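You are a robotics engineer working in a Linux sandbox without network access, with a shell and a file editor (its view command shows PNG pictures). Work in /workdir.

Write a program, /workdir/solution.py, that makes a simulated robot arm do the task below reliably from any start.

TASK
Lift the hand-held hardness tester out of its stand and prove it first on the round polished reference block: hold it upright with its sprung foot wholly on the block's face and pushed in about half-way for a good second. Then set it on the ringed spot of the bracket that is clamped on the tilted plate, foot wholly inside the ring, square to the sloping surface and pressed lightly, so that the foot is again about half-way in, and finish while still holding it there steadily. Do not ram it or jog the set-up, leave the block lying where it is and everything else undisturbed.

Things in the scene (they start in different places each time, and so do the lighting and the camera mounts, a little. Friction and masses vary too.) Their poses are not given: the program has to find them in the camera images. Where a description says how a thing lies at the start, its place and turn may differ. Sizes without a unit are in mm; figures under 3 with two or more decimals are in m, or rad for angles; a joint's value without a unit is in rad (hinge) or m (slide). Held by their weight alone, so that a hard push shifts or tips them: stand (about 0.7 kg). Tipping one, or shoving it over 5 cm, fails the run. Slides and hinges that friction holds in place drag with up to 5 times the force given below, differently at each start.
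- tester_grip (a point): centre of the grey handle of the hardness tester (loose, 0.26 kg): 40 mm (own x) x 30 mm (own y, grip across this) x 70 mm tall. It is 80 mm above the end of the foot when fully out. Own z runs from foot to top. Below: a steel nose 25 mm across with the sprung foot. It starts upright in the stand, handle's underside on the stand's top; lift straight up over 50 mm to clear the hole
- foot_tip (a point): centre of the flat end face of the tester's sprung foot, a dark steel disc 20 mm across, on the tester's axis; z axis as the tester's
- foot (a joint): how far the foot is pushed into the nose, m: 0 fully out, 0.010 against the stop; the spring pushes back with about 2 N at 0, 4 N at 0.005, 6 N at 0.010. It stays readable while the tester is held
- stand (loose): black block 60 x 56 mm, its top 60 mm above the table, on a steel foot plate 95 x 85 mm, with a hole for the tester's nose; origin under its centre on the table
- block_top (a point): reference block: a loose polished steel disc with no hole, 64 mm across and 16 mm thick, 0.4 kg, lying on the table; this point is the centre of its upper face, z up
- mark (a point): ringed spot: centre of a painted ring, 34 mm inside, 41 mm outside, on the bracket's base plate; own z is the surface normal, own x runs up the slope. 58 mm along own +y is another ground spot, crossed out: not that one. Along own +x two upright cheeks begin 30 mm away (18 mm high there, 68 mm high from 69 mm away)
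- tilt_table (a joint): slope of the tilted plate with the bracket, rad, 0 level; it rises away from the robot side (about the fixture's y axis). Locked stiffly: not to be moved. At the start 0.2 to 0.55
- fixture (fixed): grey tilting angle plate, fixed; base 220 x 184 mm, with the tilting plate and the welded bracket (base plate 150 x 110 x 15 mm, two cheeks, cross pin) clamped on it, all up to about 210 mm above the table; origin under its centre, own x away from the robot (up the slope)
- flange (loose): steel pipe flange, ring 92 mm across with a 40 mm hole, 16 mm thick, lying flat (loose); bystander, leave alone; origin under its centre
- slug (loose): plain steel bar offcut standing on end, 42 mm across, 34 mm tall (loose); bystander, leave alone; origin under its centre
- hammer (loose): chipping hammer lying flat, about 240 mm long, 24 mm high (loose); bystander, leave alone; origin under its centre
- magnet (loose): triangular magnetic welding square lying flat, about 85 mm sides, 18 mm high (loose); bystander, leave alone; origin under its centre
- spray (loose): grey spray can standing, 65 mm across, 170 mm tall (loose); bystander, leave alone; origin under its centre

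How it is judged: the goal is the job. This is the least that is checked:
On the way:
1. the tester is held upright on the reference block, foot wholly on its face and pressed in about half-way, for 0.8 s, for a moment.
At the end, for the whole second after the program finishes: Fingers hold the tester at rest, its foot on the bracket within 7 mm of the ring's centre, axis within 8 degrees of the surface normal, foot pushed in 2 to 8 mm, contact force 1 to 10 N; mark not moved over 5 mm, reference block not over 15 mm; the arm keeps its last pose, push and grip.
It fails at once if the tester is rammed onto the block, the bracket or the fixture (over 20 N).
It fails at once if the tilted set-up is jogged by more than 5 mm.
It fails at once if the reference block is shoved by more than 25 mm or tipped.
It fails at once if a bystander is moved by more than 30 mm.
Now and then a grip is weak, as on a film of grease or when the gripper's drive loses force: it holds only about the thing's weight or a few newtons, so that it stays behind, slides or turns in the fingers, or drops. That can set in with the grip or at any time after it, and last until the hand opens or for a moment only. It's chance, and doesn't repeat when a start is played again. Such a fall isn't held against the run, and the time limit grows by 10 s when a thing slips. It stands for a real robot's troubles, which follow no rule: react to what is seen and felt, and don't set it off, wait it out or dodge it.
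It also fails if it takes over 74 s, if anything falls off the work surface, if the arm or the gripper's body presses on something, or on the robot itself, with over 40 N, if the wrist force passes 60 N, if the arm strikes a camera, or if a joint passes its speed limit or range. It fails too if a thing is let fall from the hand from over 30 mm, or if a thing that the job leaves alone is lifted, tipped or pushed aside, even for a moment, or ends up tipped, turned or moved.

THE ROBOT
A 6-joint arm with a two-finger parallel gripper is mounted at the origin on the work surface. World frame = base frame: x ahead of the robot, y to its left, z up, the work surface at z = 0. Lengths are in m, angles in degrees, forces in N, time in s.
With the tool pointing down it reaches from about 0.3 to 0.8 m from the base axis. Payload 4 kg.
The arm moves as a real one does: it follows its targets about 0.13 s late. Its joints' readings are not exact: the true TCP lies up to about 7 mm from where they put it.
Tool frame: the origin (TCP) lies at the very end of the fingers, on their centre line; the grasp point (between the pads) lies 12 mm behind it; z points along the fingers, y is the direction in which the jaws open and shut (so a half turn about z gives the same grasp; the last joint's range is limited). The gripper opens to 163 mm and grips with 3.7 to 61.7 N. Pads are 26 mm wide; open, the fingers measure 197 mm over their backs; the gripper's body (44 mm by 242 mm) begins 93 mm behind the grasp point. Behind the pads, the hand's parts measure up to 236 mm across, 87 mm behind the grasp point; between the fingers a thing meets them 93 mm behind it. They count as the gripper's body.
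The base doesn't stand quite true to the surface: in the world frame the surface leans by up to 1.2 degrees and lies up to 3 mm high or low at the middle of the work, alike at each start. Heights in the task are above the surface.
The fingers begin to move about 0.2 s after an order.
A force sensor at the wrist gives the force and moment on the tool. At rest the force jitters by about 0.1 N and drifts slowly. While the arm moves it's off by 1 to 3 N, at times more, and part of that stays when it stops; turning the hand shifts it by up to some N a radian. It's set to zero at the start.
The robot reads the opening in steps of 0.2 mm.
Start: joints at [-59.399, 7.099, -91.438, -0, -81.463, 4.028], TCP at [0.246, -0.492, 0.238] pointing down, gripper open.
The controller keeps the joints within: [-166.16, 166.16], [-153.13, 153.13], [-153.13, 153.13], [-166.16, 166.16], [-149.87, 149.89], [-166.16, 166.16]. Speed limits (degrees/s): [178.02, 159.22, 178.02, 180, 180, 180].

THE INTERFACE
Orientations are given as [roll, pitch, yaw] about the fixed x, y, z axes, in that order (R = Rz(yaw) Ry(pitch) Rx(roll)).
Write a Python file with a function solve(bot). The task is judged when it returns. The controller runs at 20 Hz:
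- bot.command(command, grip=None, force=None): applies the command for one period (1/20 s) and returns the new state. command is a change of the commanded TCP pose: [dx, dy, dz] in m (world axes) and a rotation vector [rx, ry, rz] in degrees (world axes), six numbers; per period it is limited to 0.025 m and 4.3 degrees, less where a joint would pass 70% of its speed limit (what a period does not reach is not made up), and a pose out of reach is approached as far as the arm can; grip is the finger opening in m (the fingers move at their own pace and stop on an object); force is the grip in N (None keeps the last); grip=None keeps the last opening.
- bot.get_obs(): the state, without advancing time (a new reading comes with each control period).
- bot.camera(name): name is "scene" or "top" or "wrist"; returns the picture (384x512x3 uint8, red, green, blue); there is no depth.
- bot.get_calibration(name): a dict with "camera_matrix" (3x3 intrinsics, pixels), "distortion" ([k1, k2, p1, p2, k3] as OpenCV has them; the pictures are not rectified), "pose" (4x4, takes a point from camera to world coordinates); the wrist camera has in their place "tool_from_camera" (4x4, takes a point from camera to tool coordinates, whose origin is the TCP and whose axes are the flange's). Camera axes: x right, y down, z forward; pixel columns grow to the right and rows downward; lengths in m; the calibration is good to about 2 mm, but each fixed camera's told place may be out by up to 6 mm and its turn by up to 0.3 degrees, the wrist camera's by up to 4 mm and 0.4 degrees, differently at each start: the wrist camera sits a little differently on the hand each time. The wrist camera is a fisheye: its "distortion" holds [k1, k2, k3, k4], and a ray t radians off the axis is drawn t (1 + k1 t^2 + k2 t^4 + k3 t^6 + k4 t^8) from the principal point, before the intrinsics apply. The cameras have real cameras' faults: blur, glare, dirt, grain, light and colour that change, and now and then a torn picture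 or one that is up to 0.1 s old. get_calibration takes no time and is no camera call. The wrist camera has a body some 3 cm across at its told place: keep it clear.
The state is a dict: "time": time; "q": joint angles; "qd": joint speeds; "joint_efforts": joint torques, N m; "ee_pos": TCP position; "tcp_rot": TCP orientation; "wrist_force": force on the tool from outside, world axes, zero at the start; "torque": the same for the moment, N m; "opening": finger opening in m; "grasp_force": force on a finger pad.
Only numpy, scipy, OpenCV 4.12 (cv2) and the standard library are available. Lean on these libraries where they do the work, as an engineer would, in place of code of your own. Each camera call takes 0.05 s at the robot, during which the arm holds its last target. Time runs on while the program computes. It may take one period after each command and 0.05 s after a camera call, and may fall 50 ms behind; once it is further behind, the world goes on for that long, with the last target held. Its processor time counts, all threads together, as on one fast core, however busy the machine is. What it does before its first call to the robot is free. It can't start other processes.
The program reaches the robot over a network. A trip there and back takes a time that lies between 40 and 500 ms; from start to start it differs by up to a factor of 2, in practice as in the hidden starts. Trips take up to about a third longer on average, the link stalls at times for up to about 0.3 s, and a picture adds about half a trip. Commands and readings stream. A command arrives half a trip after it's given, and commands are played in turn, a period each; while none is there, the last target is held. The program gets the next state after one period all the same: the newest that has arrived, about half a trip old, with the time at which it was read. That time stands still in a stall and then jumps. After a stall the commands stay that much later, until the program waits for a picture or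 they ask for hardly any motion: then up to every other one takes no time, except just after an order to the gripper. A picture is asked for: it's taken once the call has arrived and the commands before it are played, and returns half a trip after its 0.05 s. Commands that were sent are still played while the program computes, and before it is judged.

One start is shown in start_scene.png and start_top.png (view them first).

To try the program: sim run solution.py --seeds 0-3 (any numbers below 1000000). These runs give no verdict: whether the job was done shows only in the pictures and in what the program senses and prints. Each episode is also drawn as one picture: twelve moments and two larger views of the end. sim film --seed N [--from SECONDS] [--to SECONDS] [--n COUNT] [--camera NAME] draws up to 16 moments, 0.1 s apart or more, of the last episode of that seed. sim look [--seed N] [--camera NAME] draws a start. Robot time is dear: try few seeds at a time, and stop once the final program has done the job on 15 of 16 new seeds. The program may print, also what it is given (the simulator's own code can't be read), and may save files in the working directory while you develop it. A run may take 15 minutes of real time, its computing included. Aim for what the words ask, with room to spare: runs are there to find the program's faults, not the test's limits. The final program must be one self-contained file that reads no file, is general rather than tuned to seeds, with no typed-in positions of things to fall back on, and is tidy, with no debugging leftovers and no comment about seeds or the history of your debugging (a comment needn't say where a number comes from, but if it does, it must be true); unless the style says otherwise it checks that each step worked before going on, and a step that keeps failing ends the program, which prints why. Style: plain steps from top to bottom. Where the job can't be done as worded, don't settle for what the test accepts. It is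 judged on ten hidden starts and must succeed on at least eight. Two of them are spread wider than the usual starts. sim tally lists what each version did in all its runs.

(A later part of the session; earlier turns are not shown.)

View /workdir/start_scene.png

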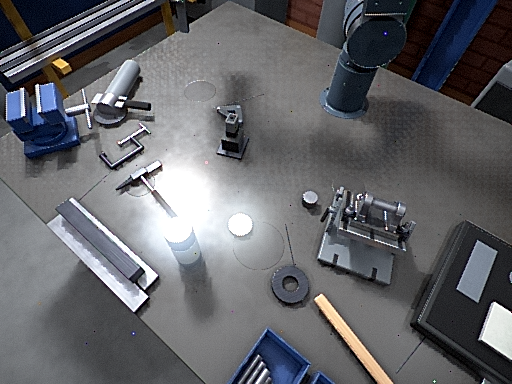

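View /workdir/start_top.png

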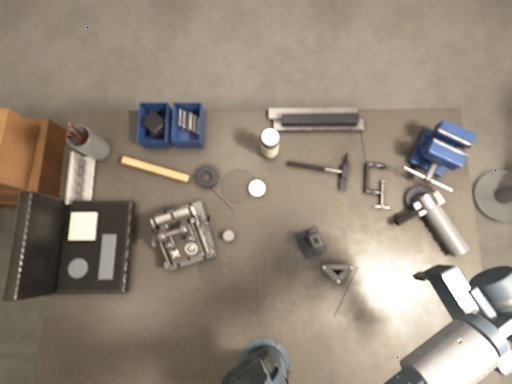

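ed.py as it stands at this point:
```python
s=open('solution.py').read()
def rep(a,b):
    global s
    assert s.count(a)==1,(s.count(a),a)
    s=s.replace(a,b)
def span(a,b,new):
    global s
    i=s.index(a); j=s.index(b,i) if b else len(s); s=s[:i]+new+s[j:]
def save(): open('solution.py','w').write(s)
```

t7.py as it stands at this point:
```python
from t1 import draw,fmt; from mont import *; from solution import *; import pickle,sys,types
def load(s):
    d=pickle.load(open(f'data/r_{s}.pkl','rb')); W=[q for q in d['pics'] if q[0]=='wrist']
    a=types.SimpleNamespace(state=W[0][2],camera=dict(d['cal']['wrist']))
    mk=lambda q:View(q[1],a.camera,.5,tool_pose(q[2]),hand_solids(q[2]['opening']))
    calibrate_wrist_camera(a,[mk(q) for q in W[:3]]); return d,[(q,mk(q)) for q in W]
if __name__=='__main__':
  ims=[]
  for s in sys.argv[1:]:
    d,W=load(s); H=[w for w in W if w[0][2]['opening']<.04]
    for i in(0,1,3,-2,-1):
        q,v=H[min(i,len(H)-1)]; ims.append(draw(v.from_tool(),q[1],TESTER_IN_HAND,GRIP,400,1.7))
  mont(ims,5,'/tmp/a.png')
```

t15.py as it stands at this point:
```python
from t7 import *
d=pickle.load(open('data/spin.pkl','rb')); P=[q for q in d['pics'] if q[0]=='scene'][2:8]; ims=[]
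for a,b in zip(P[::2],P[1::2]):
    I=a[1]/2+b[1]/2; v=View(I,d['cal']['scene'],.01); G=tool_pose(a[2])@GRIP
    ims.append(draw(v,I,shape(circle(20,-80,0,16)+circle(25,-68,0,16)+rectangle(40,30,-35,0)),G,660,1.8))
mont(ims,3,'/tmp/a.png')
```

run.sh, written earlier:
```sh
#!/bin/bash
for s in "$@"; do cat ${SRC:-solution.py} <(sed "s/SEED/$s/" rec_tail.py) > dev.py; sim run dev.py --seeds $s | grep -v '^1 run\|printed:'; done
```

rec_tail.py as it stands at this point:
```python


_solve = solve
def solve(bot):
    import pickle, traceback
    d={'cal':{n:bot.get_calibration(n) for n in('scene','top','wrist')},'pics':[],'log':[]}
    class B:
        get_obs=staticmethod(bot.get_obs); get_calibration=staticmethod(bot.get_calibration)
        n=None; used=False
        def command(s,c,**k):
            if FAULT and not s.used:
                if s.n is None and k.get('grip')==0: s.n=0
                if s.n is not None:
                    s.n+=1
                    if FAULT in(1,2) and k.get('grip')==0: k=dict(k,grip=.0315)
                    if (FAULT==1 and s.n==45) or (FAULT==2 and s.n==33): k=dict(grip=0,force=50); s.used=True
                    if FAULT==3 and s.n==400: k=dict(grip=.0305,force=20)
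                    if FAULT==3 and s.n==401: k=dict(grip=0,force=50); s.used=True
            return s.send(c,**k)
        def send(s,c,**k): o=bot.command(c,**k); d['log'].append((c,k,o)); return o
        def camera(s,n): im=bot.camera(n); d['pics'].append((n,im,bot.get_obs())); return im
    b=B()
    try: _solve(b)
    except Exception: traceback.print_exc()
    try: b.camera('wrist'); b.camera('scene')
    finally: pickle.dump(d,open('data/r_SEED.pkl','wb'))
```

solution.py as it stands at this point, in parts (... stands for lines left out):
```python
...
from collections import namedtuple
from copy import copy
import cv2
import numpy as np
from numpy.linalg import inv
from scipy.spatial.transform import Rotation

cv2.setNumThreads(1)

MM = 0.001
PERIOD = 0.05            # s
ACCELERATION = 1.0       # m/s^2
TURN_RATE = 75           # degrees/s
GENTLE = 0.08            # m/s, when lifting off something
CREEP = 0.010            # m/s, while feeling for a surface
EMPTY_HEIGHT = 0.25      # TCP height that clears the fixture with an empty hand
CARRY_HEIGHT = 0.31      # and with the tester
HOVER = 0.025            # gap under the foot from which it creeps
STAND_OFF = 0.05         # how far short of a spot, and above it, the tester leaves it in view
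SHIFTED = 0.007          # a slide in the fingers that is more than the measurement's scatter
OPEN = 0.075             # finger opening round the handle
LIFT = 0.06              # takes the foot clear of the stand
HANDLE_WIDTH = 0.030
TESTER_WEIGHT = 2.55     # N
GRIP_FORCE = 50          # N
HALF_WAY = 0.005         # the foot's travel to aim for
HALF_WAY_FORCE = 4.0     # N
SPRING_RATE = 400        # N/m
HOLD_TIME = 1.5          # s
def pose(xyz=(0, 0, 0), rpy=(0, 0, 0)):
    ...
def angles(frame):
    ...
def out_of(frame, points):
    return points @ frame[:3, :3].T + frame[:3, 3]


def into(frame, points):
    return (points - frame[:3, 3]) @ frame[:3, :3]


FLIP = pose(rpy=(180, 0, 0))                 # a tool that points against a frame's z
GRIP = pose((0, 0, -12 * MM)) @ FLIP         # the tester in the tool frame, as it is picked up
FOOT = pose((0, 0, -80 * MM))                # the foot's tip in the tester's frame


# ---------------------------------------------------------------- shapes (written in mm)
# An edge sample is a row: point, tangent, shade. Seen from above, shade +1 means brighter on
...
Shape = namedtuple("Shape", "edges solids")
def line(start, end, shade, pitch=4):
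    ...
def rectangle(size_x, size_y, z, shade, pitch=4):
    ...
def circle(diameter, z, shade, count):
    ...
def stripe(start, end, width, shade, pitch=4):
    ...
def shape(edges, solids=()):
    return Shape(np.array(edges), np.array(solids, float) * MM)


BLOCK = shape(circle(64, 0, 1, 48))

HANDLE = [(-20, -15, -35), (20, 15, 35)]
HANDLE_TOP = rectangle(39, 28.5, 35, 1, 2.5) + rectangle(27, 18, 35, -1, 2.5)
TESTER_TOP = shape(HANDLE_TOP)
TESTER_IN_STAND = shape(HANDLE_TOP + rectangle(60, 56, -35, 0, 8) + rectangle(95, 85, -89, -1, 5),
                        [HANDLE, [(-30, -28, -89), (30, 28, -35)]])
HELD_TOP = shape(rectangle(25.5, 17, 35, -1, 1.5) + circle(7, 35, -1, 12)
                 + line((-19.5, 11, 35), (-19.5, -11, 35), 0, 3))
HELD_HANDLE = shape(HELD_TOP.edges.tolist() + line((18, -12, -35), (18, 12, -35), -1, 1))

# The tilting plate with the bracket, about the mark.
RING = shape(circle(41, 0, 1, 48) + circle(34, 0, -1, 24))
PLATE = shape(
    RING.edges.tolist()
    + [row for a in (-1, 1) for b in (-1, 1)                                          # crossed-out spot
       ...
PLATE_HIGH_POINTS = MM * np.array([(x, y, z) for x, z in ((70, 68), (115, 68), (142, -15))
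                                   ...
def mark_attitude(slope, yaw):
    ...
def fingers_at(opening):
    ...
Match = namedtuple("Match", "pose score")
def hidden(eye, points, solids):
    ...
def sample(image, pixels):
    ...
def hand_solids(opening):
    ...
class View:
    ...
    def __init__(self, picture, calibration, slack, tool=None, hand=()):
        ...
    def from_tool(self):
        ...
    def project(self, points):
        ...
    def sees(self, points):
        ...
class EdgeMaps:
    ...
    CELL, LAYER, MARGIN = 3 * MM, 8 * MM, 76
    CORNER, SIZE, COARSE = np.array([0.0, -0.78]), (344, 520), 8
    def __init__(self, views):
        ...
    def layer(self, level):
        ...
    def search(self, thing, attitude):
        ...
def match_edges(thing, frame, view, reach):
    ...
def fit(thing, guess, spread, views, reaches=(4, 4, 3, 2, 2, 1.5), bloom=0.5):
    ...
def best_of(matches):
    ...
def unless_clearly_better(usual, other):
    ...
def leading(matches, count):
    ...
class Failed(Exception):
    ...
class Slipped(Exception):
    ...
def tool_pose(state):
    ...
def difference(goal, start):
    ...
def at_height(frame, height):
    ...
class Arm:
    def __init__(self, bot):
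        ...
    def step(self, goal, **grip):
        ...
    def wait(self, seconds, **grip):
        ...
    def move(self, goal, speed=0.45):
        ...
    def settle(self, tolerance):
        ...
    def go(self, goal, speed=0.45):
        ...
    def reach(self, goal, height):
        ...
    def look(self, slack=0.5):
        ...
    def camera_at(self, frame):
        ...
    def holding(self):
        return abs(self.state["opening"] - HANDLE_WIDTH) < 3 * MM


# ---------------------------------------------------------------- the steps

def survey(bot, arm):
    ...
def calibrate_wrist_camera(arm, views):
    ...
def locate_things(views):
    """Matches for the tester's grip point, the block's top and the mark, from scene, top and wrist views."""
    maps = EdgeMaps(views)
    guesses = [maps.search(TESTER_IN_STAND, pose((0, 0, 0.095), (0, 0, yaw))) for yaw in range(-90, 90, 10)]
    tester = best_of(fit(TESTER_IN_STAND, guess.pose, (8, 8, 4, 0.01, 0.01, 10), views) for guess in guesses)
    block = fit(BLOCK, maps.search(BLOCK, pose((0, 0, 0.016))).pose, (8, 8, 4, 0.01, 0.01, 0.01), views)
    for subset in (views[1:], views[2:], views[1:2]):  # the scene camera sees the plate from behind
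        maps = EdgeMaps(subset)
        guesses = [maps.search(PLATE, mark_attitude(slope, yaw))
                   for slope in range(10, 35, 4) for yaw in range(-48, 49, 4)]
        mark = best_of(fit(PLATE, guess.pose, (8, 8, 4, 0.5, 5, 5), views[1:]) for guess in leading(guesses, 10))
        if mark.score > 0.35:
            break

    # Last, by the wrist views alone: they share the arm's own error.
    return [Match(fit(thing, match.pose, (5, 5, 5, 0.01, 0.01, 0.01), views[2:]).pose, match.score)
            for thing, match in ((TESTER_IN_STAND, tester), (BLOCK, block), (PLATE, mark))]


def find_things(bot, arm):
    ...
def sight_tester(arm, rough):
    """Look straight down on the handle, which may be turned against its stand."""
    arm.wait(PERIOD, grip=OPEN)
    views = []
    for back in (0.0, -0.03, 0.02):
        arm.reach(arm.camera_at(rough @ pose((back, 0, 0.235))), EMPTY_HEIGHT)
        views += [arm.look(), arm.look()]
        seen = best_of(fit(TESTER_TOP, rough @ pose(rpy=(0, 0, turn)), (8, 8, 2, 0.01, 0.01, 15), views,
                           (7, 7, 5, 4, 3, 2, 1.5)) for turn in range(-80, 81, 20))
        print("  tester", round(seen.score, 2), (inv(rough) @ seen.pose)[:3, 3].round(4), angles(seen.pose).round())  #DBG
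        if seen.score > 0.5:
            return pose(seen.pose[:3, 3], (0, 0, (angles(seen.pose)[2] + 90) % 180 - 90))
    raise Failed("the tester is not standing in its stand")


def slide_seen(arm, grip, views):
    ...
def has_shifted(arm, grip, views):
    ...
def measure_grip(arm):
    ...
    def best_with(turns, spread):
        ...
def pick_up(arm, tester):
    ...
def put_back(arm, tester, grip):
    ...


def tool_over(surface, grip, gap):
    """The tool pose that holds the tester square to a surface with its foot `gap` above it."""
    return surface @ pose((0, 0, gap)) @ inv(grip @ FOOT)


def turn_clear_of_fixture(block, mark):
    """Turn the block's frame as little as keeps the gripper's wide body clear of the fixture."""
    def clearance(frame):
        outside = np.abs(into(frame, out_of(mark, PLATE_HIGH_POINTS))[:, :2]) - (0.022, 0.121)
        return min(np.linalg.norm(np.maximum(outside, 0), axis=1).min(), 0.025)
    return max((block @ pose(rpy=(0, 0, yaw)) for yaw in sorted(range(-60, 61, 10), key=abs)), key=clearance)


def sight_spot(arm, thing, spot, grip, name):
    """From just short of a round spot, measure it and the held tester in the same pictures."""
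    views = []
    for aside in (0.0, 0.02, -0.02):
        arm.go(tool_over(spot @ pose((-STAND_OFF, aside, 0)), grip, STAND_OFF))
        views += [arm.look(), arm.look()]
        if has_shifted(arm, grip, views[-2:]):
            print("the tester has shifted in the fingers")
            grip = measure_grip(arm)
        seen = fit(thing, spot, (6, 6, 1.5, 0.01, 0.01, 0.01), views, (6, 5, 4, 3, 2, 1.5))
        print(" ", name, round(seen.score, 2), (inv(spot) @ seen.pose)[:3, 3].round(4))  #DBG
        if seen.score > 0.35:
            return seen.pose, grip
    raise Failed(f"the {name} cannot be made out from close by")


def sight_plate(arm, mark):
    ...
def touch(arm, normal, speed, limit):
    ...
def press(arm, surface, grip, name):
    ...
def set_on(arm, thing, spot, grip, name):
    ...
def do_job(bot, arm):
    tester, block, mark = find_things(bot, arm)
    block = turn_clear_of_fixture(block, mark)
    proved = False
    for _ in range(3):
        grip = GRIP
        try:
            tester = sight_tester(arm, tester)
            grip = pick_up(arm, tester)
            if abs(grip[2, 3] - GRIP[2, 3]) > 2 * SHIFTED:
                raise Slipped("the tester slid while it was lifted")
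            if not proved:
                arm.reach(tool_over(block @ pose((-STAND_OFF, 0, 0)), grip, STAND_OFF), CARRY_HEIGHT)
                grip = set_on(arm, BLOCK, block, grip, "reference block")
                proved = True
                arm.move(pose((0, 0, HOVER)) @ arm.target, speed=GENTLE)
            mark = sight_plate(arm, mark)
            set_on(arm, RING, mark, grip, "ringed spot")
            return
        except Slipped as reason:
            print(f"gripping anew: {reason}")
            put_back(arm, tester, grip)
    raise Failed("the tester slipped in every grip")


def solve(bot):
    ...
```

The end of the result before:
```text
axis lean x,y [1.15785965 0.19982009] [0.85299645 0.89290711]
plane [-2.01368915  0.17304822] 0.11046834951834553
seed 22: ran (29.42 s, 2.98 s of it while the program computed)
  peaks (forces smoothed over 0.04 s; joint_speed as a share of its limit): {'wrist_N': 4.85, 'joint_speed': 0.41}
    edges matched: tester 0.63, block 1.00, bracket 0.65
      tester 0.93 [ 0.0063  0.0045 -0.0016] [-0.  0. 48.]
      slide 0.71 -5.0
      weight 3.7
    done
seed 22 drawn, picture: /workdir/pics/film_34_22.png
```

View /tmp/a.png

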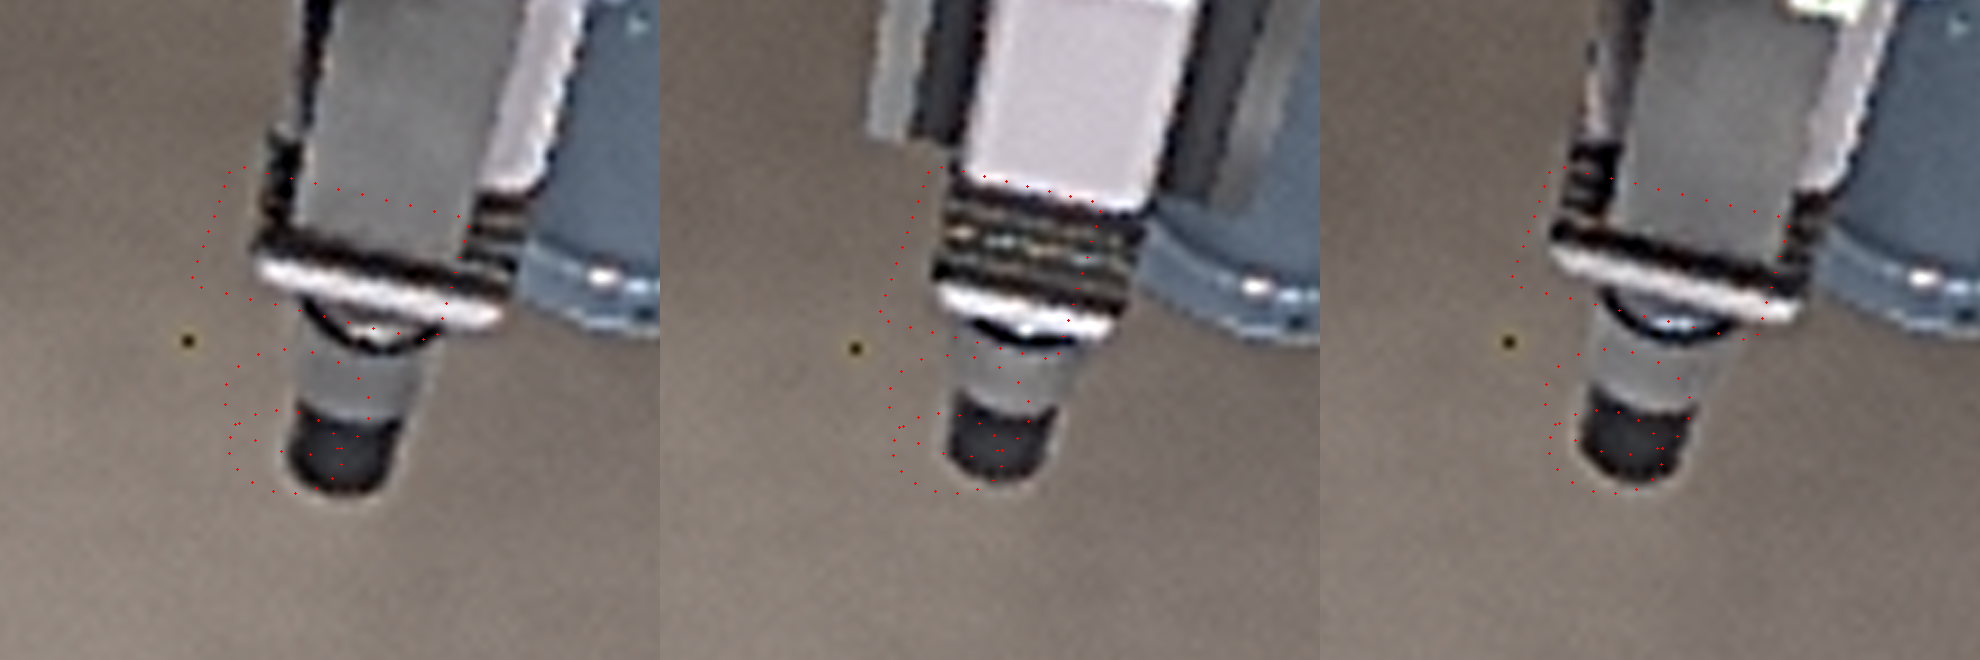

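```bash
cd /workdir; python3 - <<'E'
from ed import *
rep("FLIP = pose(",'''def upright(xyz, yaw):
    """The pose of a thing that stands square on the table."""
    return pose(xyz, (0, TABLE_LEAN, 0)) @ pose(rpy=(0, 0, yaw))


FLIP = pose(''')
rep("ACCELERATION = 1.0","TABLE_LEAN = 1.2         # degrees about y, the same at each start; measured with the wrist camera\nACCELERATION = 1.0")
rep("pose((0, 0, 0.095), (0, 0, yaw))","upright((0, 0, 0.095), yaw)")
rep("pose((0, 0, 0.016))","upright((0, 0, 0.016), 0)")
rep("pose(seen.pose[:3, 3], (0, 0, (angles(seen.pose)[2] + 90) % 180 - 90))","upright(seen.pose[:3, 3], (angles(seen.pose)[2] + 90) % 180 - 90)")
rep("line((18, -12, -35), (18, 12, -35)","line((20, -12, -35), (20, 12, -35)")
rep("range(10, 35, 4)","range(8, 33, 4)")
save()
E
cat > t16.py <<'E'
from t7 import *; import glob
from scipy.optimize import least_squares
O=[]
for f in sorted(glob.glob('data/r_*')):
    L=[l[2] for l in pickle.load(open(f,'rb'))['log']]; q=np.array([o['q'] for o in L]); i=q[:,2].argmin(); O+=L[::40]
    if q[i,2]<-130: print(f,np.abs(q).max(0).round(),round(L[i]['time']-L[-1]['time'],1),q[-1].round(),L[-1]['ee_pos'].round(2))
T=np.array([tool_pose(o) for o in O]); q3=np.radians([o['q'][2] for o in O])
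D=lambda T,p:np.linalg.norm(T[...,:3,3]-p[0]*T[...,:3,2]-[0,0,p[1]],axis=-1)
r=least_squares(lambda p:D(T,p)-np.sqrt(p[2]+p[3]*np.cos(q3+p[4])),[.3,.3,.3,.3,0]); p=r.x; print(p,np.abs(r.fun).max())
Q=lambda T:round(np.degrees(-np.arccos(np.clip((D(T,p)**2-p[2])/p[3],-1,1))-p[4]))
cam=FLIP@pose((-.064,-.021,.174))
for xy,yaw in(((.36,.24),20),((.39,.19),20),((.34,.17),25),((.38,0),0),((.3,.2),30)):
  m=pose((*xy,0))@mark_attitude(30,yaw); Ts=[tool_over(m,GRIP,-.005),tool_over(m,GRIP,.025),tool_over(m@pose((-.05,0,0)),GRIP,.05),tool_over(m@pose((-.025,0,0)),GRIP,.05)]+[m@pose((.05,y,.31),(0,15,0))@cam for y in(-.06,.11)]
  print(xy,[Q(t) for t in Ts],[round(float(np.linalg.norm((t[:3,3]-p[0]*t[:3,2])[:2])),2) for t in Ts])
print([Q(pose((x,0,.31))@FLIP) for x in(.65,.7,.75,.8)])
E
python3 t16.py
```

```text
data/r_11.pkl [ 64.  34. 131.  21.  91.  90.] -4.6 [  57.  -20. -130.  -21.  -66.   84.] [0.34 0.25 0.16]
data/r_14.pkl [ 59.  33. 130.  23.  93.  57.] -5.4 [ -18.  -12. -124.   22.  -46.  -45.] [ 0.52 -0.11  0.15]
data/r_17.pkl [ 59.  38. 138.  17.  95.  55.] -6.1 [  30.  -22. -133.  -16.  -53.   44.] [0.44 0.13 0.15]
data/r_19.pkl [ 59.  36. 139.  18.  93.  57.] -6.2 [  21.  -23. -134.  -17.  -52.   48.] [0.46 0.05 0.15]
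data/r_2.pkl [ 60.  35. 136.  24.  93.  84.] -5.1 [  51.  -23. -134.  -24.  -63.   78.] [0.37 0.2  0.15]
data/r_6.pkl [ 59.  39. 133.  25.  95.  72.] -8.9 [ -53.  -15. -124.   24.  -53.  -58.] [ 0.36 -0.35  0.15]
data/r_8.pkl [ 59.  43. 141.  12.  91.  46.] -5.6 [  38.  -27. -135.  -11.  -53.   32.] [0.4  0.2  0.15]
[ 0.33182283  0.28488676  0.42346679  0.37120812 -0.08356924] 0.017063364705025397
(0.36, 0.24) [-152, -151, -162, -155, -145, -132] [0.25, 0.23, 0.18, 0.2, 0.22, 0.31]
(0.39, 0.19) [-153, -153, -165, -158, -145, -137] [0.24, 0.22, 0.17, 0.19, 0.22, 0.28]
(0.34, 0.17) [-168, -165, -175, -175, -151, -145] [0.18, 0.17, 0.11, 0.13, 0.17, 0.22]
(0.38, 0) [-168, -165, -175, -175, -151, -146] [0.18, 0.17, 0.11, 0.13, 0.17, 0.21]
(0.3, 0.2) [-175, -173, -175, -175, -154, -146] [0.16, 0.15, 0.09, 0.12, 0.15, 0.21]
[-65, -54, -39, -17]
```

```bash
cd /workdir; python3 - <<'E'
from ed import *
rep("def turn_clear",'''def tool_short_of(spot, grip, aside=0.0):
    """The tool pose for viewing a spot; it leans no more than 15 degrees, so the elbow need not fold far."""
    straighten = max(0, -angles(spot)[1] - 15)
    return tool_over(spot @ pose((-STAND_OFF, aside, STAND_OFF), (0, straighten, 0)), grip, 0)


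def turn_clear''')
rep("tool_over(spot @ pose((-STAND_OFF, aside, 0)), grip, STAND_OFF)","tool_short_of(spot, grip, aside)")
rep("tool_over(block @ pose((-STAND_OFF, 0, 0)), grip, STAND_OFF)","tool_short_of(block, grip)")
save()
t=open('t16.py').read()
t=t.replace("D=lambda T,p:np.linalg.norm(T[...,:3,3]-p[0]*T[...,:3,2]-[0,0,p[1]],axis=-1)","def D(T,p):\n  w=T[...,:3,3]-p[0]*T[...,:3,2]; return np.hypot(np.sqrt(w[...,0]**2+w[...,1]**2-.035**2)-p[5],w[...,2]-p[1])").replace("[.3,.3,.3,.3,0]","[.3,.3,.3,.3,0,0]").replace("tool_over(m@pose((-.05,0,0)),GRIP,.05),tool_over(m@pose((-.025,0,0)),GRIP,.05)","tool_short_of(m,GRIP),tool_short_of(m,GRIP)@pose((-.05,0,-.02))")
open('t16.py','w').write(t)
E
python3 t16.py | tail -7; sed -n '/^# -* the steps/,$p' solution.py
```

```text
[ 0.32922576  0.30016327  0.38612452  0.34851332 -0.1290652   0.03792467] 0.017008774596657783
(0.36, 0.24) [-152, -151, -141, -147, -145, -132] [0.25, 0.23, 0.27, 0.22, 0.22, 0.31]
(0.39, 0.19) [-154, -153, -142, -148, -144, -136] [0.24, 0.22, 0.26, 0.21, 0.22, 0.28]
(0.34, 0.17) [-173, -165, -150, -156, -150, -144] [0.18, 0.17, 0.21, 0.16, 0.17, 0.22]
(0.38, 0) [-173, -165, -150, -156, -150, -145] [0.18, 0.17, 0.21, 0.16, 0.17, 0.21]
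(0.3, 0.2) [-173, -173, -152, -158, -153, -145] [0.17, 0.15, 0.19, 0.14, 0.15, 0.21]
[-66, -54, -40, -20]
# ---------------------------------------------------------------- the steps

def survey(bot, arm):
    """Take pictures with the fixed cameras, then with the wrist camera across the table."""
    views = [View(np.mean([bot.camera(name) for _ in range(2)], axis=0), bot.get_calibration(name), 5)
             for name in ("scene", "top")]
    arm.move(at_height(arm.target, EMPTY_HEIGHT))
    for y in (-0.25, 0.0, 0.25):
        arm.go(pose((0.37, y, EMPTY_HEIGHT)) @ FLIP)
        views.append(arm.look(slack=2))
    return views


def calibrate_wrist_camera(arm, views):
    """Correct the camera's place on the hand by where it sees the fingers."""
    seen = fit(fingers_at(arm.state["opening"]), np.eye(4), (3, 3, 3, 0.2, 0.2, 0.2),
               [view.from_tool() for view in views])
    if seen.score < 0.3:
        raise Failed("the wrist camera does not show the fingers")
    arm.camera["tool_from_camera"] = inv(seen.pose) @ arm.camera["tool_from_camera"]
    for view in views:
        view.pose = view.tool @ arm.camera["tool_from_camera"]


def locate_things(views):
    """Matches for the tester's grip point, the block's top and the mark, from scene, top and wrist views."""
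    maps = EdgeMaps(views)
    guesses = [maps.search(TESTER_IN_STAND, upright((0, 0, 0.095), yaw)) for yaw in range(-90, 90, 10)]
    tester = best_of(fit(TESTER_IN_STAND, guess.pose, (8, 8, 4, 0.01, 0.01, 10), views) for guess in guesses)
    block = fit(BLOCK, maps.search(BLOCK, upright((0, 0, 0.016), 0)).pose, (8, 8, 4, 0.01, 0.01, 0.01), views)
    for subset in (views[1:], views[2:], views[1:2]):  # the scene camera sees the plate from behind
        maps = EdgeMaps(subset)
        guesses = [maps.search(PLATE, mark_attitude(slope, yaw))
                   for slope in range(8, 33, 4) for yaw in range(-48, 49, 4)]
        mark = best_of(fit(PLATE, guess.pose, (8, 8, 4, 0.5, 5, 5), views[1:]) for guess in leading(guesses, 10))
        if mark.score > 0.35:
            break

    # Last, by the wrist views alone: they share the arm's own error.
    return [Match(fit(thing, match.pose, (5, 5, 5, 0.01, 0.01, 0.01), views[2:]).pose, match.score)
            for thing, match in ((TESTER_IN_STAND, tester), (BLOCK, block), (PLATE, mark))]


def find_things(bot, arm):
    for _ in range(2):
        views = survey(bot, arm)
        calibrate_wrist_camera(arm, views[2:])
        tester, block, mark = locate_things(views)
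        print(f"edges matched: tester {tester.score:.2f}, block {block.score:.2f}, bracket {mark.score:.2f}")
        if tester.score > 0.25 and block.score > 0.45 and mark.score > 0.27:
            return tester.pose, block.pose, mark.pose
    raise Failed("the tester, the block and the bracket were not all found")


def sight_tester(arm, rough):
    """Look straight down on the handle, which may be turned against its stand."""
    arm.wait(PERIOD, grip=OPEN)
    views = []
    for back in (0.0, -0.03, 0.02):
        arm.reach(arm.camera_at(rough @ pose((back, 0, 0.235))), EMPTY_HEIGHT)
        views += [arm.look(), arm.look()]
        seen = best_of(fit(TESTER_TOP, rough @ pose(rpy=(0, 0, turn)), (8, 8, 2, 0.01, 0.01, 15), views,
                           (7, 7, 5, 4, 3, 2, 1.5)) for turn in range(-80, 81, 20))
        print("  tester", round(seen.score, 2), (inv(rough) @ seen.pose)[:3, 3].round(4), angles(seen.pose).round())  #DBG
        if seen.score > 0.5:
            return upright(seen.pose[:3, 3], (angles(seen.pose)[2] + 90) % 180 - 90)
    raise Failed("the tester is not standing in its stand")


def slide_seen(arm, grip, views):
    """How far the handle's top has moved up the fingers (m) from where `grip` has it; None if unseen."""
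    if not arm.holding():
        raise Slipped("the tester has left the fingers")
    views = [view.from_tool() for view in views]
    tries = {z: fit(HELD_TOP, grip @ pose((0, 0, z * MM)), (0.2, 0.5, 4, 0.01, 0.01, 0.01), views, (3, 2, 1.5))
             for z in range(-40, 25, 8)}
    seen = unless_clearly_better(tries[0], best_of(tries.values()))
    print("  slide", round(seen.score, 2), round(into(grip, seen.pose[:3, 3])[2] / MM, 1))  #DBG
    return into(grip, seen.pose[:3, 3])[2] if seen.score > 0.25 else None


def has_shifted(arm, grip, views):
    return abs(slide_seen(arm, grip, views) or 0.0) > SHIFTED


def measure_grip(arm):
    """The tester's pose in the tool frame, slide and turn, seen against a changing background."""
    start, views = arm.target, []
    for back in (0.05, 0.035, 0.02):
        arm.go(start @ pose((-back, 0, -0.02)))
        views.append(arm.look().from_tool())

    def best_with(turns, spread):
        return best_of(fit(HELD_HANDLE, GRIP @ pose(rpy=(0, turn, 0)) @ pose((0, 0, z * MM)), spread, views,
                           (3, 2, 1.5)) for z in range(-40, 25, 8) for turn in turns)

    seen = unless_clearly_better(best_with([0], (1, 0.5, 5, 0.01, 0.01, 0.01)),
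                                 best_with(range(-18, 19, 6), (1, 0.5, 5, 0.01, 3, 0.01)))
    print("  grip", round(seen.score, 2), ((inv(GRIP) @ seen.pose)[:3, 3] / MM).round(1), angles(inv(GRIP) @ seen.pose).round(1))  #DBG
    if seen.score < 0.25:
        raise Slipped("the tester has shifted in the fingers and cannot be made out")
    return seen.pose


def pick_up(arm, tester):
    """Grip the handle and lift it out of the stand; give the tester's pose in the tool frame."""
    grasp = tester @ inv(GRIP)
    arm.move(pose((0, 0, LIFT)) @ grasp)
    arm.go(grasp, speed=0.15)
    empty = arm.wait(0.2)
    arm.wait(0.7, grip=0.0, force=GRIP_FORCE / 5)
    arm.wait(0.5, grip=0.0, force=GRIP_FORCE)
    if not arm.holding():
        arm.wait(0.5)
    if not arm.holding():
        raise Slipped("the fingers did not close on the handle")
    arm.go(pose((0, 0, LIFT)) @ grasp, speed=GENTLE)
    slide = slide_seen(arm, GRIP, [arm.look(), arm.look()])
    weight = empty[2] - arm.wait(0.2)[2]
    print("  weight", round(weight, 1))  #DBG
    if weight < TESTER_WEIGHT / 2 and (slide is None or slide < -2 * SHIFTED):
        arm.wait(0.8, grip=OPEN)
        raise Slipped("the tester stayed in the stand")
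    return GRIP @ pose((0, 0, slide or 0.0))


def put_back(arm, tester, grip):
    """Return the tester to its stand, if it is still held, and open the hand clear of it."""
    if arm.holding():
        seat = tester @ FOOT
        offset = into(seat, (arm.target @ grip @ FOOT)[:3, 3])
        gap = offset[2]
        if np.linalg.norm(offset[:2]) > 2 * MM:
            gap = LIFT
            arm.move(arm.target @ pose((0, 0, -HOVER)), speed=GENTLE)
            arm.reach(tool_over(seat, grip, 2 * LIFT), CARRY_HEIGHT)
            grip = measure_grip(arm)
            arm.go(tool_over(seat, grip, gap))
        if touch(arm, seat[:3, 2], CREEP, gap - 0.010):
            raise Failed("the tester's nose missed the hole in the stand")
        touch(arm, seat[:3, 2], CREEP / 2, 0.02)
    arm.wait(0.6, grip=OPEN)
    arm.move(at_height(arm.target, max(arm.target[2, 3], tester[2, 3] + 0.065)))


def tool_over(surface, grip, gap):
    """The tool pose that holds the tester square to a surface with its foot `gap` above it."""
    return surface @ pose((0, 0, gap)) @ inv(grip @ FOOT)


def tool_short_of(spot, grip, aside=0.0):
    """The tool pose for viewing a spot; it leans no more than 15 degrees, so the elbow need not fold far."""
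    straighten = max(0, -angles(spot)[1] - 15)
    return tool_over(spot @ pose((-STAND_OFF, aside, STAND_OFF), (0, straighten, 0)), grip, 0)


def turn_clear_of_fixture(block, mark):
    """Turn the block's frame as little as keeps the gripper's wide body clear of the fixture."""
    def clearance(frame):
        outside = np.abs(into(frame, out_of(mark, PLATE_HIGH_POINTS))[:, :2]) - (0.022, 0.121)
        return min(np.linalg.norm(np.maximum(outside, 0), axis=1).min(), 0.025)
    return max((block @ pose(rpy=(0, 0, yaw)) for yaw in sorted(range(-60, 61, 10), key=abs)), key=clearance)


def sight_spot(arm, thing, spot, grip, name):
    """From just short of a round spot, measure it and the held tester in the same pictures."""
    views = []
    for aside in (0.0, 0.02, -0.02):
        arm.go(tool_short_of(spot, grip, aside))
        views += [arm.look(), arm.look()]
        if has_shifted(arm, grip, views[-2:]):
            print("the tester has shifted in the fingers")
            grip = measure_grip(arm)
        seen = fit(thing, spot, (6, 6, 1.5, 0.01, 0.01, 0.01), views, (6, 5, 4, 3, 2, 1.5))
        print(" ", name, round(seen.score, 2), (inv(spot) @ seen.pose)[:3, 3].round(4))  #DBG
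        if seen.score > 0.35:
            return seen.pose, grip
    raise Failed(f"the {name} cannot be made out from close by")


def sight_plate(arm, mark):
    """Measure the plate's slope and turn from its left and its right."""
    half_slope = -angles(mark)[1] / 2
    goals = [arm.camera_at(mark @ pose((0.05, y, 0.31), (0, half_slope, 0))) for y in (-0.06, 0.11)]
    goals.sort(key=lambda goal: np.linalg.norm(difference(goal, arm.target)[0]))
    arm.reach(goals[0], CARRY_HEIGHT)
    views = [arm.look()]
    for goal in goals[::-1]:
        arm.go(goal)
        views.append(arm.look())
        seen = best_of(fit(PLATE, mark @ pose((x * MM, y * MM, 0)), (8, 8, 5, 0.5, 4, 4), views)
                       for x, y in ((0, 0), (6, 0), (-6, 0), (0, 6), (0, -6)))
        print("plate", seen.score, angles(mark).round(1), angles(seen.pose).round(1), (inv(mark) @ seen.pose)[:3, 3].round(4))  #DBG
        if seen.score > 0.3:
            return seen.pose
    raise Failed("the tilted plate cannot be made out from close by")


def touch(arm, normal, speed, limit):
    """Creep along -normal until something is felt; give that TCP place and the force before it, or None."""
    start, readings = arm.target[:3, 3], []
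    while (start - arm.target[:3, 3]) @ normal < limit:
        lead = (arm.state["ee_pos"] - arm.target[:3, 3]) @ normal
        advance = speed * PERIOD if len(readings) > 5 and lead < 1.5 * MM + 0.35 * speed else 0.0
        arm.step(pose(-advance * normal) @ arm.target)
        if not arm.holding():
            raise Slipped("the tester has left the fingers")
        if not readings or arm.state["time"] > readings[-1]["time"]:
            readings.append(arm.state)
        forces = [reading["wrist_force"] @ normal for reading in readings[-16:]]
        if len(forces) > 7 and min(forces[-3:]) > np.median(forces[:-4]) + 1.3:
            return (readings[-4]["ee_pos"] + readings[-3]["ee_pos"]) / 2, np.median(forces[:-4])
    return None


def press(arm, surface, grip, name):
    """Set the foot on the surface, push it half-way in, and hold it there."""
    normal = surface[:3, 2]
    arm.go(tool_over(surface, grip, HOVER))
    felt = touch(arm, normal, CREEP, 2 * HOVER)
    if not felt:
        raise Failed(f"the foot did not meet the {name}")
    contact, unloaded = felt
    print('  gap', ((tool_over(surface, grip, HOVER)[:3, 3] - contact) @ normal / MM).round(1), arm.state['time'])  #DBG
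    depth = HALF_WAY
    for _ in range(3):
        arm.move(pose(((contact - arm.target[:3, 3]) @ normal - depth) * normal) @ arm.target, speed=CREEP)
        arm.settle(0.7 * MM)
        forces = [arm.wait(HOLD_TIME / 3) @ normal - unloaded for _ in range(3)]
        if not arm.holding():
            raise Slipped("the tester has left the fingers")
        if all(abs(force - HALF_WAY_FORCE) < 1.0 for force in forces):
            depth = (contact - arm.state["ee_pos"]) @ normal
            print(f"held on the {name}: {depth / MM:.1f} mm past first touch, {forces[-1]:.1f} N")
            return
        print("  adjust", forces)  #DBG
        depth += np.clip(0.6 * (HALF_WAY_FORCE - forces[-1]) / SPRING_RATE, -HALF_WAY, HALF_WAY)
    raise Slipped(f"the push on the {name} does not hold")


def set_on(arm, thing, spot, grip, name):
    """Press the foot onto the middle of a round spot; again if the tester shifted meanwhile."""
    for _ in range(2):
        spot, grip = sight_spot(arm, thing, spot, grip, name)
        press(arm, spot, grip, name)
        if not has_shifted(arm, grip, [arm.look(), arm.look()]):
            return grip
        arm.move(pose(HOVER * spot[:3, 2]) @ arm.target, speed=GENTLE)
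    raise Slipped("the tester keeps shifting in the fingers")


def do_job(bot, arm):
    tester, block, mark = find_things(bot, arm)
    block = turn_clear_of_fixture(block, mark)
    proved = False
    for _ in range(3):
        grip = GRIP
        try:
            tester = sight_tester(arm, tester)
            grip = pick_up(arm, tester)
            if abs(grip[2, 3] - GRIP[2, 3]) > 2 * SHIFTED:
                raise Slipped("the tester slid while it was lifted")
            if not proved:
                arm.reach(tool_short_of(block, grip), CARRY_HEIGHT)
                grip = set_on(arm, BLOCK, block, grip, "reference block")
                proved = True
                arm.move(pose((0, 0, HOVER)) @ arm.target, speed=GENTLE)
            mark = sight_plate(arm, mark)
            set_on(arm, RING, mark, grip, "ringed spot")
            return
        except Slipped as reason:
            print(f"gripping anew: {reason}")
            put_back(arm, tester, grip)
    raise Failed("the tester slipped in every grip")


def solve(bot):
    try:
        do_job(bot, Arm(bot))
        print("done")
    except (Failed, Slipped) as reason:
        print(f"stopped: {reason}")
```

```bash
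cd /workdir; python3 - <<'E'
from ed import *
span("def do_job","def solve",'''def do_job(bot, arm):
    stand, block, mark = find_things(bot, arm)
    block = turn_clear_of_fixture(block, mark)
    tester = stand = sight_tester(arm, stand)  # `tester` is where it last stood
    proved = False
    for _ in range(3):
        grip = GRIP
        try:
            grip = pick_up(arm, tester)
            if abs(grip[2, 3] - GRIP[2, 3]) > 2 * SHIFTED:
                raise Slipped("the tester slid while it was lifted")

            if not proved:
                arm.reach(tool_short_of(block, grip), CARRY_HEIGHT)
                arm.check_hold()
                tester = block @ inv(FOOT)
                grip = set_on(arm, BLOCK, block, grip, "reference block")
                proved = True
                arm.move(pose((0, 0, LIFT)) @ arm.target, speed=GENTLE)
                arm.wait(0.3)
                arm.check_hold()

            mark = sight_plate(arm, mark)
            set_on(arm, RING, mark, grip, "ringed spot")
            return
        except Slipped as reason:
            print(f"gripping anew: {reason}")
            if arm.holding():
                put_back(arm, stand, grip)
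                tester = stand
            arm.wait(0.6, grip=OPEN)
            arm.move(pose((0, 0, LIFT)) @ arm.target)
            tester = sight_tester(arm, tester)
    raise Failed("the tester slipped in every grip")


''')
span("def put_back","def tool_over",'''def put_back(arm, stand, grip):
    """Lower the held tester into its stand, by feel."""
    seat = stand @ FOOT
    *aside, gap = into(seat, (arm.target @ grip @ FOOT)[:3, 3])
    if np.linalg.norm(aside) > 2 * MM:
        arm.move(arm.target @ pose((0, 0, -HOVER)), speed=GENTLE)
        arm.reach(tool_over(seat, grip, 2 * LIFT), CARRY_HEIGHT)
        grip, gap = measure_grip(arm), LIFT
        arm.go(tool_over(seat, grip, gap))
    if touch(arm, seat[:3, 2], CREEP, gap - 0.010):
        raise Failed("the tester's nose missed the hole in the stand")
    touch(arm, seat[:3, 2], CREEP / 2, 0.020)


''')
import ed,re
ed.s=re.sub(r'if not arm.holding\(\):\n +raise Slipped\("the tester has left the fingers"\)','arm.check_hold()',ed.s)
rep('''HANDLE_WIDTH) < 3 * MM
''','''HANDLE_WIDTH) < 3 * MM

    def check_hold(self):
        if not self.holding():
            raise Slipped("the tester has left the fingers")
''')
rep('"the tester is not standing in its stand"','"the tester is not to be seen standing where it should be"')
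rep("arm.move(pose((0, 0, LIFT)) @ grasp)","arm.move(pose((0, 0, 0.075)) @ grasp)")
rep("lift it out of the stand;","lift it straight up;"); rep("the tester stayed in the stand","the tester stayed behind")
rep('''        if seen.score > 0.3:
            return seen.pose''','''        if seen.score > 0.3:
            print(f"the plate slopes by {-angles(seen.pose)[1]:.1f} degrees")
            return seen.pose''')
rep("def measure_grip(arm):\n    \"\"\"The tester's pose in the tool frame, slide and turn, seen against a changing background.\"\"\"\n","def measure_grip(arm):\n    \"\"\"The tester's pose in the tool frame, slide and turn, seen against a changing background.\"\"\"\n    arm.check_hold()\n")
save()
t=open('rec_tail.py').read()
t=t.replace("            return s.send","""                    if FAULT==4 and s.n>150 and c[2]>.0006 and bot.get_obs()['ee_pos'][2]<.09 and not hasattr(s,'m'): s.m=s.n; k=dict(grip=.0315)
                    if FAULT==4 and hasattr(s,'m') and s.n==s.m+19: k=dict(grip=0); s.used=True
            return s.send""")
open('rec_tail.py','w').write(t)
sp=open('spin.py').read(); open('spin.py','w').write(ed.s+sp[sp.rindex("\ndef do_job"):])
E
f(){ grep -v drawn | cut -c1-130 | sed 's/(forces.*limit)//'; }
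F=4 ./run.sh 13 | f;  SRC=spin.py ./run.sh 23 | f; mv data/r_23.pkl data/spin.pkl; python3 t15.py
```

View /tmp/a.png

```text
seed 13: ran (53.05 s, 3.43 s of it while the program computed)
  peaks : {'wrist_N': 4.1, 'joint_speed': 0.38}
    edges matched: tester 0.62, block 0.97, bracket 0.55
      tester 0.95 [ 0.0016  0.0012 -0.002 ] [-0.  1. -5.]
      slide 0.76 -1.0
      weight 3.2
      slide 0.81 0.4
      reference block 1.0 [ 0.0035 -0.0019 -0.0001]
      gap 29.4 26.5
    held on the reference block: 4.7 mm past first touch, 4.3 N
      slide 0.81 0.4
    gripping anew: the tester has left the fingers
      tester 0.55 [ 0.0025 -0.0022 -0.0009] [-0.  1. -3.]
      slide 0.52 -2.2
      weight 2.9
    plate 0.7196167568173313 [  1.4 -28.2  17.1] [  1.3 -27.8  17. ] [-0.0014  0.001   0.0007]
    the plate slopes by 27.8 degrees
      slide 0.53 -5.5
      ringed spot 0.97 [-0.0004  0.0003 -0.0008]
      gap 21.4 49.0333
    held on the ringed spot: 4.8 mm past first touch, 4.1 N
      slide 0.54 -4.7
    done
seed 23: ran (27.38 s, 3.05 s of it while the program computed)
  peaks : {'wrist_N': 4.59, 'joint_speed': 0.49}
    edges matched: tester 0.41, block 0.99, bracket 0.55
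      tester 0.99 [0.0003 0.0023 0.0007] [ -0.   1. -11.]
      slide 0.85 -1.5
      weight 3.4
    done
```

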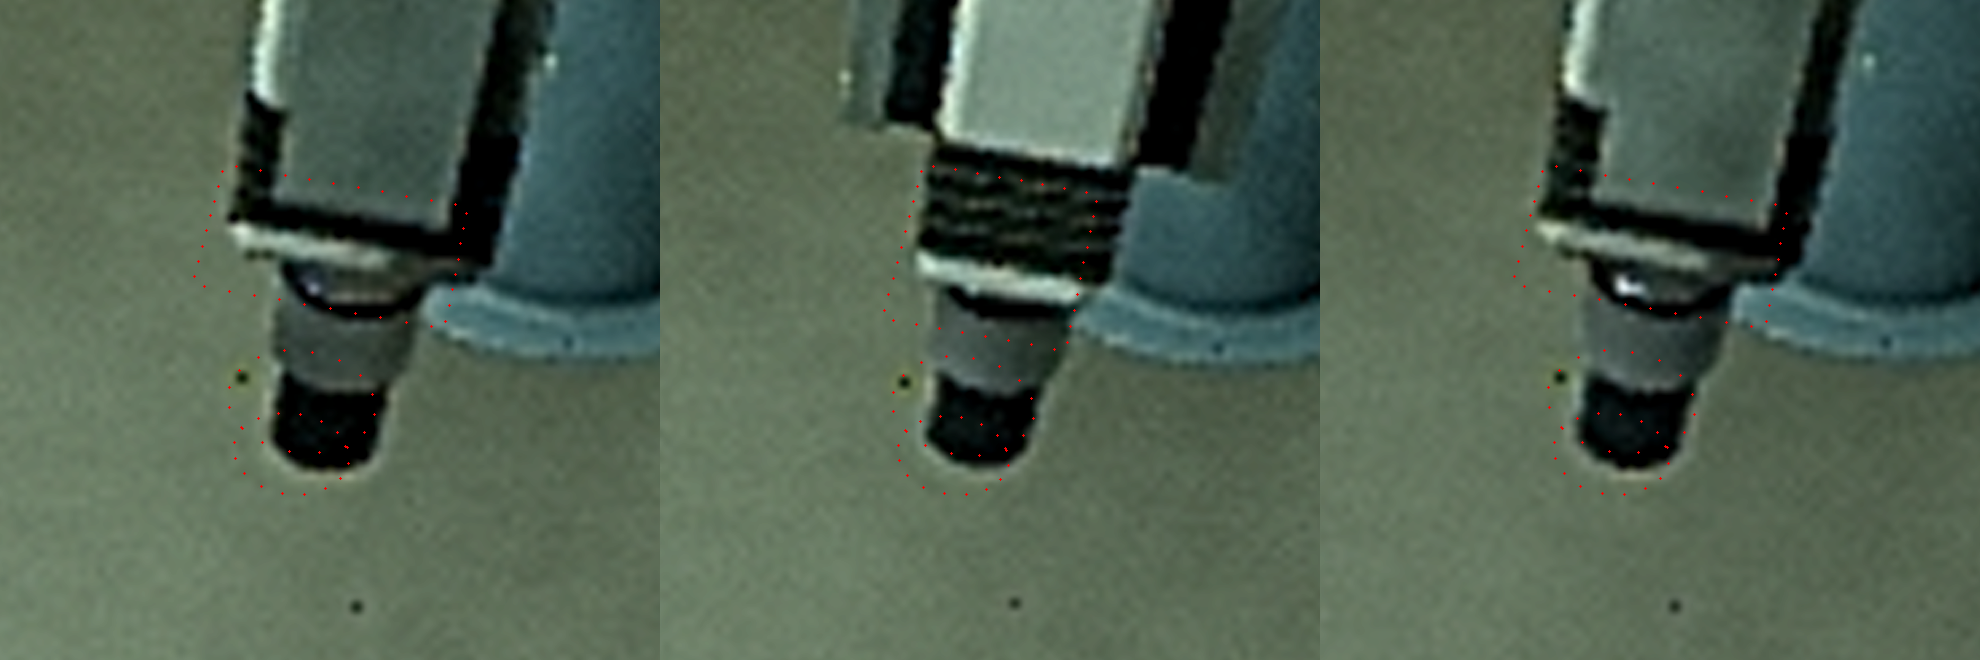

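```bash
cd /workdir; sed -i 's/if seen.score > 0.5:/if seen.score > 0.4:/' solution.py; cp solution.py dbg.py; sed -i '/#DBG/d' solution.py; python3 -m pyflakes solution.py 2>/dev/null; awk 'length>120' solution.py; sed -n '1,150p' solution.py; sim run solution.py --seeds 100-107 | sed 's/(forces.*limit)//' | grep -v printed:
```

```text
"""Prove the hardness tester on the reference block, then hold it on the bracket's ringed spot.

Things are found by matching models of their edges to several pictures at once. The foot is
pressed in by feel: its spring gives a 2 N step at first touch and 4 N half-way in.
"""
from collections import namedtuple
from copy import copy

import cv2
import numpy as np
from numpy.linalg import inv
from scipy.spatial.transform import Rotation

cv2.setNumThreads(1)

MM = 0.001
PERIOD = 0.05            # s
TABLE_LEAN = 1.2         # degrees about y, the same at each start; measured with the wrist camera
ACCELERATION = 1.0       # m/s^2
TURN_RATE = 75           # degrees/s
GENTLE = 0.08            # m/s, when lifting off something
CREEP = 0.010            # m/s, while feeling for a surface
EMPTY_HEIGHT = 0.25      # TCP height that clears the fixture with an empty hand
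CARRY_HEIGHT = 0.31      # and with the tester
HOVER = 0.025            # gap under the foot from which it creeps
STAND_OFF = 0.05         # how far short of a spot, and above it, the tester leaves it in view
SHIFTED = 0.007          # a slide in the fingers that is more than the measurement's scatter
OPEN = 0.075             # finger opening round the handle
LIFT = 0.06              # takes the foot clear of the stand
HANDLE_WIDTH = 0.030
TESTER_WEIGHT = 2.55     # N
GRIP_FORCE = 50          # N
HALF_WAY = 0.005         # the foot's travel to aim for
HALF_WAY_FORCE = 4.0     # N
SPRING_RATE = 400        # N/m
HOLD_TIME = 1.5          # s


# ---------------------------------------------------------------- poses (4x4 matrices)

def pose(xyz=(0, 0, 0), rpy=(0, 0, 0)):
    matrix = np.eye(4)
    matrix[:3, :3] = Rotation.from_euler("xyz", rpy, degrees=True).as_matrix()
    matrix[:3, 3] = xyz
    return matrix


def angles(frame):
    return Rotation.from_matrix(frame[:3, :3]).as_euler("xyz", degrees=True)


def out_of(frame, points):
    return points @ frame[:3, :3].T + frame[:3, 3]


def into(frame, points):
    return (points - frame[:3, 3]) @ frame[:3, :3]


def upright(xyz, yaw):
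    """The pose of a thing that stands square on the table."""
    return pose(xyz, (0, TABLE_LEAN, 0)) @ pose(rpy=(0, 0, yaw))


FLIP = pose(rpy=(180, 0, 0))                 # a tool that points against a frame's z
GRIP = pose((0, 0, -12 * MM)) @ FLIP         # the tester in the tool frame, as it is picked up
FOOT = pose((0, 0, -80 * MM))                # the foot's tip in the tester's frame


# ---------------------------------------------------------------- shapes (written in mm)
# An edge sample is a row: point, tangent, shade. Seen from above, shade +1 means brighter on
# the tangent's left (the inside of an outline), -1 darker there, and 0 either way.
# Solids are boxes, given by two corners, that hide whatever lies behind them.

Shape = namedtuple("Shape", "edges solids")


def line(start, end, shade, pitch=4):
    start, end = np.array(start, float), np.array(end, float)
    length = np.linalg.norm(end - start)
    count = max(2, round(length / pitch))
    return [[*(start + (end - start) * (i + 0.5) / count) * MM, *(end - start) / length, shade]
            for i in range(count)]


def rectangle(size_x, size_y, z, shade, pitch=4):
    corners = [(a * size_x / 2, b * size_y / 2, z) for a, b in ((1, 1), (-1, 1), (-1, -1), (1, -1))]
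    return [row for i in range(4) for row in line(corners[i - 1], corners[i], shade, pitch)]


def circle(diameter, z, shade, count):
    radius = diameter / 2 * MM
    return [[radius * np.cos(a), radius * np.sin(a), z * MM, -np.sin(a), np.cos(a), 0, shade]
            for a in np.linspace(0, 2 * np.pi, count, endpoint=False)]


def stripe(start, end, width, shade, pitch=4):
    start, end = np.array(start, float), np.array(end, float)
    left = np.cross((0, 0, 1), end - start) / np.linalg.norm(end - start) * width / 2
    return line(start - left, end - left, shade, pitch) + line(end + left, start + left, shade, pitch)


def shape(edges, solids=()):
    return Shape(np.array(edges), np.array(solids, float) * MM)


BLOCK = shape(circle(64, 0, 1, 48))

HANDLE = [(-20, -15, -35), (20, 15, 35)]
HANDLE_TOP = rectangle(39, 28.5, 35, 1, 2.5) + rectangle(27, 18, 35, -1, 2.5)
TESTER_TOP = shape(HANDLE_TOP)
TESTER_IN_STAND = shape(HANDLE_TOP + rectangle(60, 56, -35, 0, 8) + rectangle(95, 85, -89, -1, 5),
                        [HANDLE, [(-30, -28, -89), (30, 28, -35)]])
HELD_TOP = shape(rectangle(25.5, 17, 35, -1, 1.5) + circle(7, 35, -1, 12)
                 + line((-19.5, 11, 35), (-19.5, -11, 35), 0, 3))
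HELD_HANDLE = shape(HELD_TOP.edges.tolist() + line((20, -12, -35), (20, 12, -35), -1, 1))

# The tilting plate with the bracket, about the mark.
RING = shape(circle(41, 0, 1, 48) + circle(34, 0, -1, 24))
PLATE = shape(
    RING.edges.tolist()
    + [row for a in (-1, 1) for b in (-1, 1)                                          # crossed-out spot
       for row in stripe((7 * a, 58 + 7 * b, 0), (13 * a, 58 + 13 * b, 0), 6, 1)]
    + stripe((46.5, -31.5, 0), (46.5, 78.5, 0), 147, -1, 8)                           # bracket's ends
    + stripe((48.5, -51.5, -15), (48.5, 98.5, -15), 188, 1, 7)                        # plate's ends
    + stripe((-45, 23.5, -15), (142, 23.5, -15), 149, 1, 8)                           # plate's sides
    + stripe((-45, 23.5, -15), (142, 23.5, -15), 136, -1, 8)                          # its three slots
    + [row for start, end in ((-44, -30), (126, 142)) for width, shade in ((11, -1), (114, 1))
       for row in stripe((start, 23.5, -15), (end, 23.5, -15), width, shade, 3)],
    [[(-27, -31.5, -15), (120, 78.5, 0)], [(69, -20, 0), (105, 68, 60)]])
PLATE_HIGH_POINTS = MM * np.array([(x, y, z) for x, z in ((70, 68), (115, 68), (142, -15))
                                   for y in (-52, 23.5, 99)])


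def mark_attitude(slope, yaw):
    """The mark's height and turn: it swings with the plate about a hinge at the plate's low end."""
    height = 40 + 38 * np.sin(np.radians(slope)) + 37 * np.cos(np.radians(slope))
    return pose((0, 0, height * MM), (0, -slope, yaw))


def fingers_at(opening):
    """The outline of the two grooved fingers as the wrist camera sees it, about the TCP."""
    outline = ((-13, 0, -50), (-13, 0, 0), (-8, 0, 0), (0, 5, 0), (8, 0, 0), (13, 0, 0), (13, 17, 0), (13, 18, -50))
    edges = []
    for side in (-1, 1):
        corners = [(x, side * (opening / 2 / MM + y), z) for x, y, z in outline]
        for start, end in zip(corners, corners[1:]):
            edges += line(start, end, side, 2 if start[2] == end[2] else 4)
    return shape(edges)

seed 100: ran (44.15 s, 2.65 s of it while the program computed)
  peaks : {'wrist_N': 4.02, 'joint_speed': 0.45}
    edges matched: tester 0.54, block 0.99, bracket 0.70
    held on the reference block: 4.7 mm past first touch, 4.0 N
    the plate slopes by 19.5 degrees
    held on the ringed spot: 4.9 mm past first touch, 4.3 N
    done
seed 101: ran (44.33 s, 2.77 s of it while the program computed)
  peaks : {'wrist_N': 3.58, 'joint_speed': 0.42}
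    edges matched: tester 0.65, block 0.96, bracket 0.65
    held on the reference block: 4.8 mm past first touch, 4.0 N
    the plate slopes by 16.3 degrees
    held on the ringed spot: 4.8 mm past first touch, 4.2 N
    done
seed 102: ran (42.65 s, 2.48 s of it while the program computed)
  peaks : {'wrist_N': 4.07, 'joint_speed': 0.39}
    edges matched: tester 0.50, block 0.97, bracket 0.71
    held on the reference block: 4.7 mm past first touch, 4.1 N
    the plate slopes by 11.9 degrees
    held on the ringed spot: 4.8 mm past first touch, 4.2 N
    done
seed 103: ran (42.74 s, 2.75 s of it while the program computed)
  peaks : {'wrist_N': 4.87, 'joint_speed': 0.32}
    edges matched: tester 0.64, block 0.99, bracket 0.67
    held on the reference block: 4.7 mm past first touch, 4.4 N
    the plate slopes by 10.5 degrees
    held on the ringed spot: 4.7 mm past first touch, 3.8 N
    done
seed 104: ran (42.29 s, 3.27 s of it while the program computed)
  peaks : {'wrist_N': 4.36, 'joint_speed': 0.39}
    edges matched: tester 0.72, block 0.99, bracket 0.67
    gripping anew: the tester slid while it was lifted
    gripping anew: the tester slid while it was lifted
    stopped: the tester's nose missed the hole in the stand
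seed 105: ran (45.52 s, 2.68 s of it while the program computed)
  peaks : {'wrist_N': 3.92, 'joint_speed': 0.28}
    edges matched: tester 0.56, block 0.99, bracket 0.73
    held on the reference block: 4.8 mm past first touch, 3.8 N
    the plate slopes by 19.4 degrees
    held on the ringed spot: 4.7 mm past first touch, 4.0 N
    done
seed 106: ran (44.86 s, 2.9 s of it while the program computed)
  peaks : {'wrist_N': 3.73, 'joint_speed': 0.32}
    edges matched: tester 0.67, block 0.99, bracket 0.65
    held on the reference block: 4.7 mm past first touch, 3.9 N
    the plate slopes by 17.4 degrees
    held on the ringed spot: 4.9 mm past first touch, 3.9 N
    done
seed 107: ran (45.75 s, 3.41 s of it while the program computed)
  peaks : {'wrist_N': 3.98, 'joint_speed': 0.45}
    edges matched: tester 0.65, block 0.99, bracket 0.47
    held on the reference block: 4.9 mm past first touch, 4.1 N
    the plate slopes by 15.7 degrees
    held on the ringed spot: 4.7 mm past first touch, 3.9 N
    done
seed 100 drawn, picture: /workdir/pics/film_44_100.png
seed 101 drawn, picture: /workdir/pics/film_44_101.png
seed 102 drawn, picture: /workdir/pics/film_44_102.png
seed 103 drawn, picture: /workdir/pics/film_44_103.png
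seed 104 drawn, picture: /workdir/pics/film_44_104.png
seed 105 drawn, picture: /workdir/pics/film_44_105.png
seed 106 drawn, picture: /workdir/pics/film_44_106.png
seed 107 drawn, picture: /workdir/pics/film_44_107.png
8 run
```

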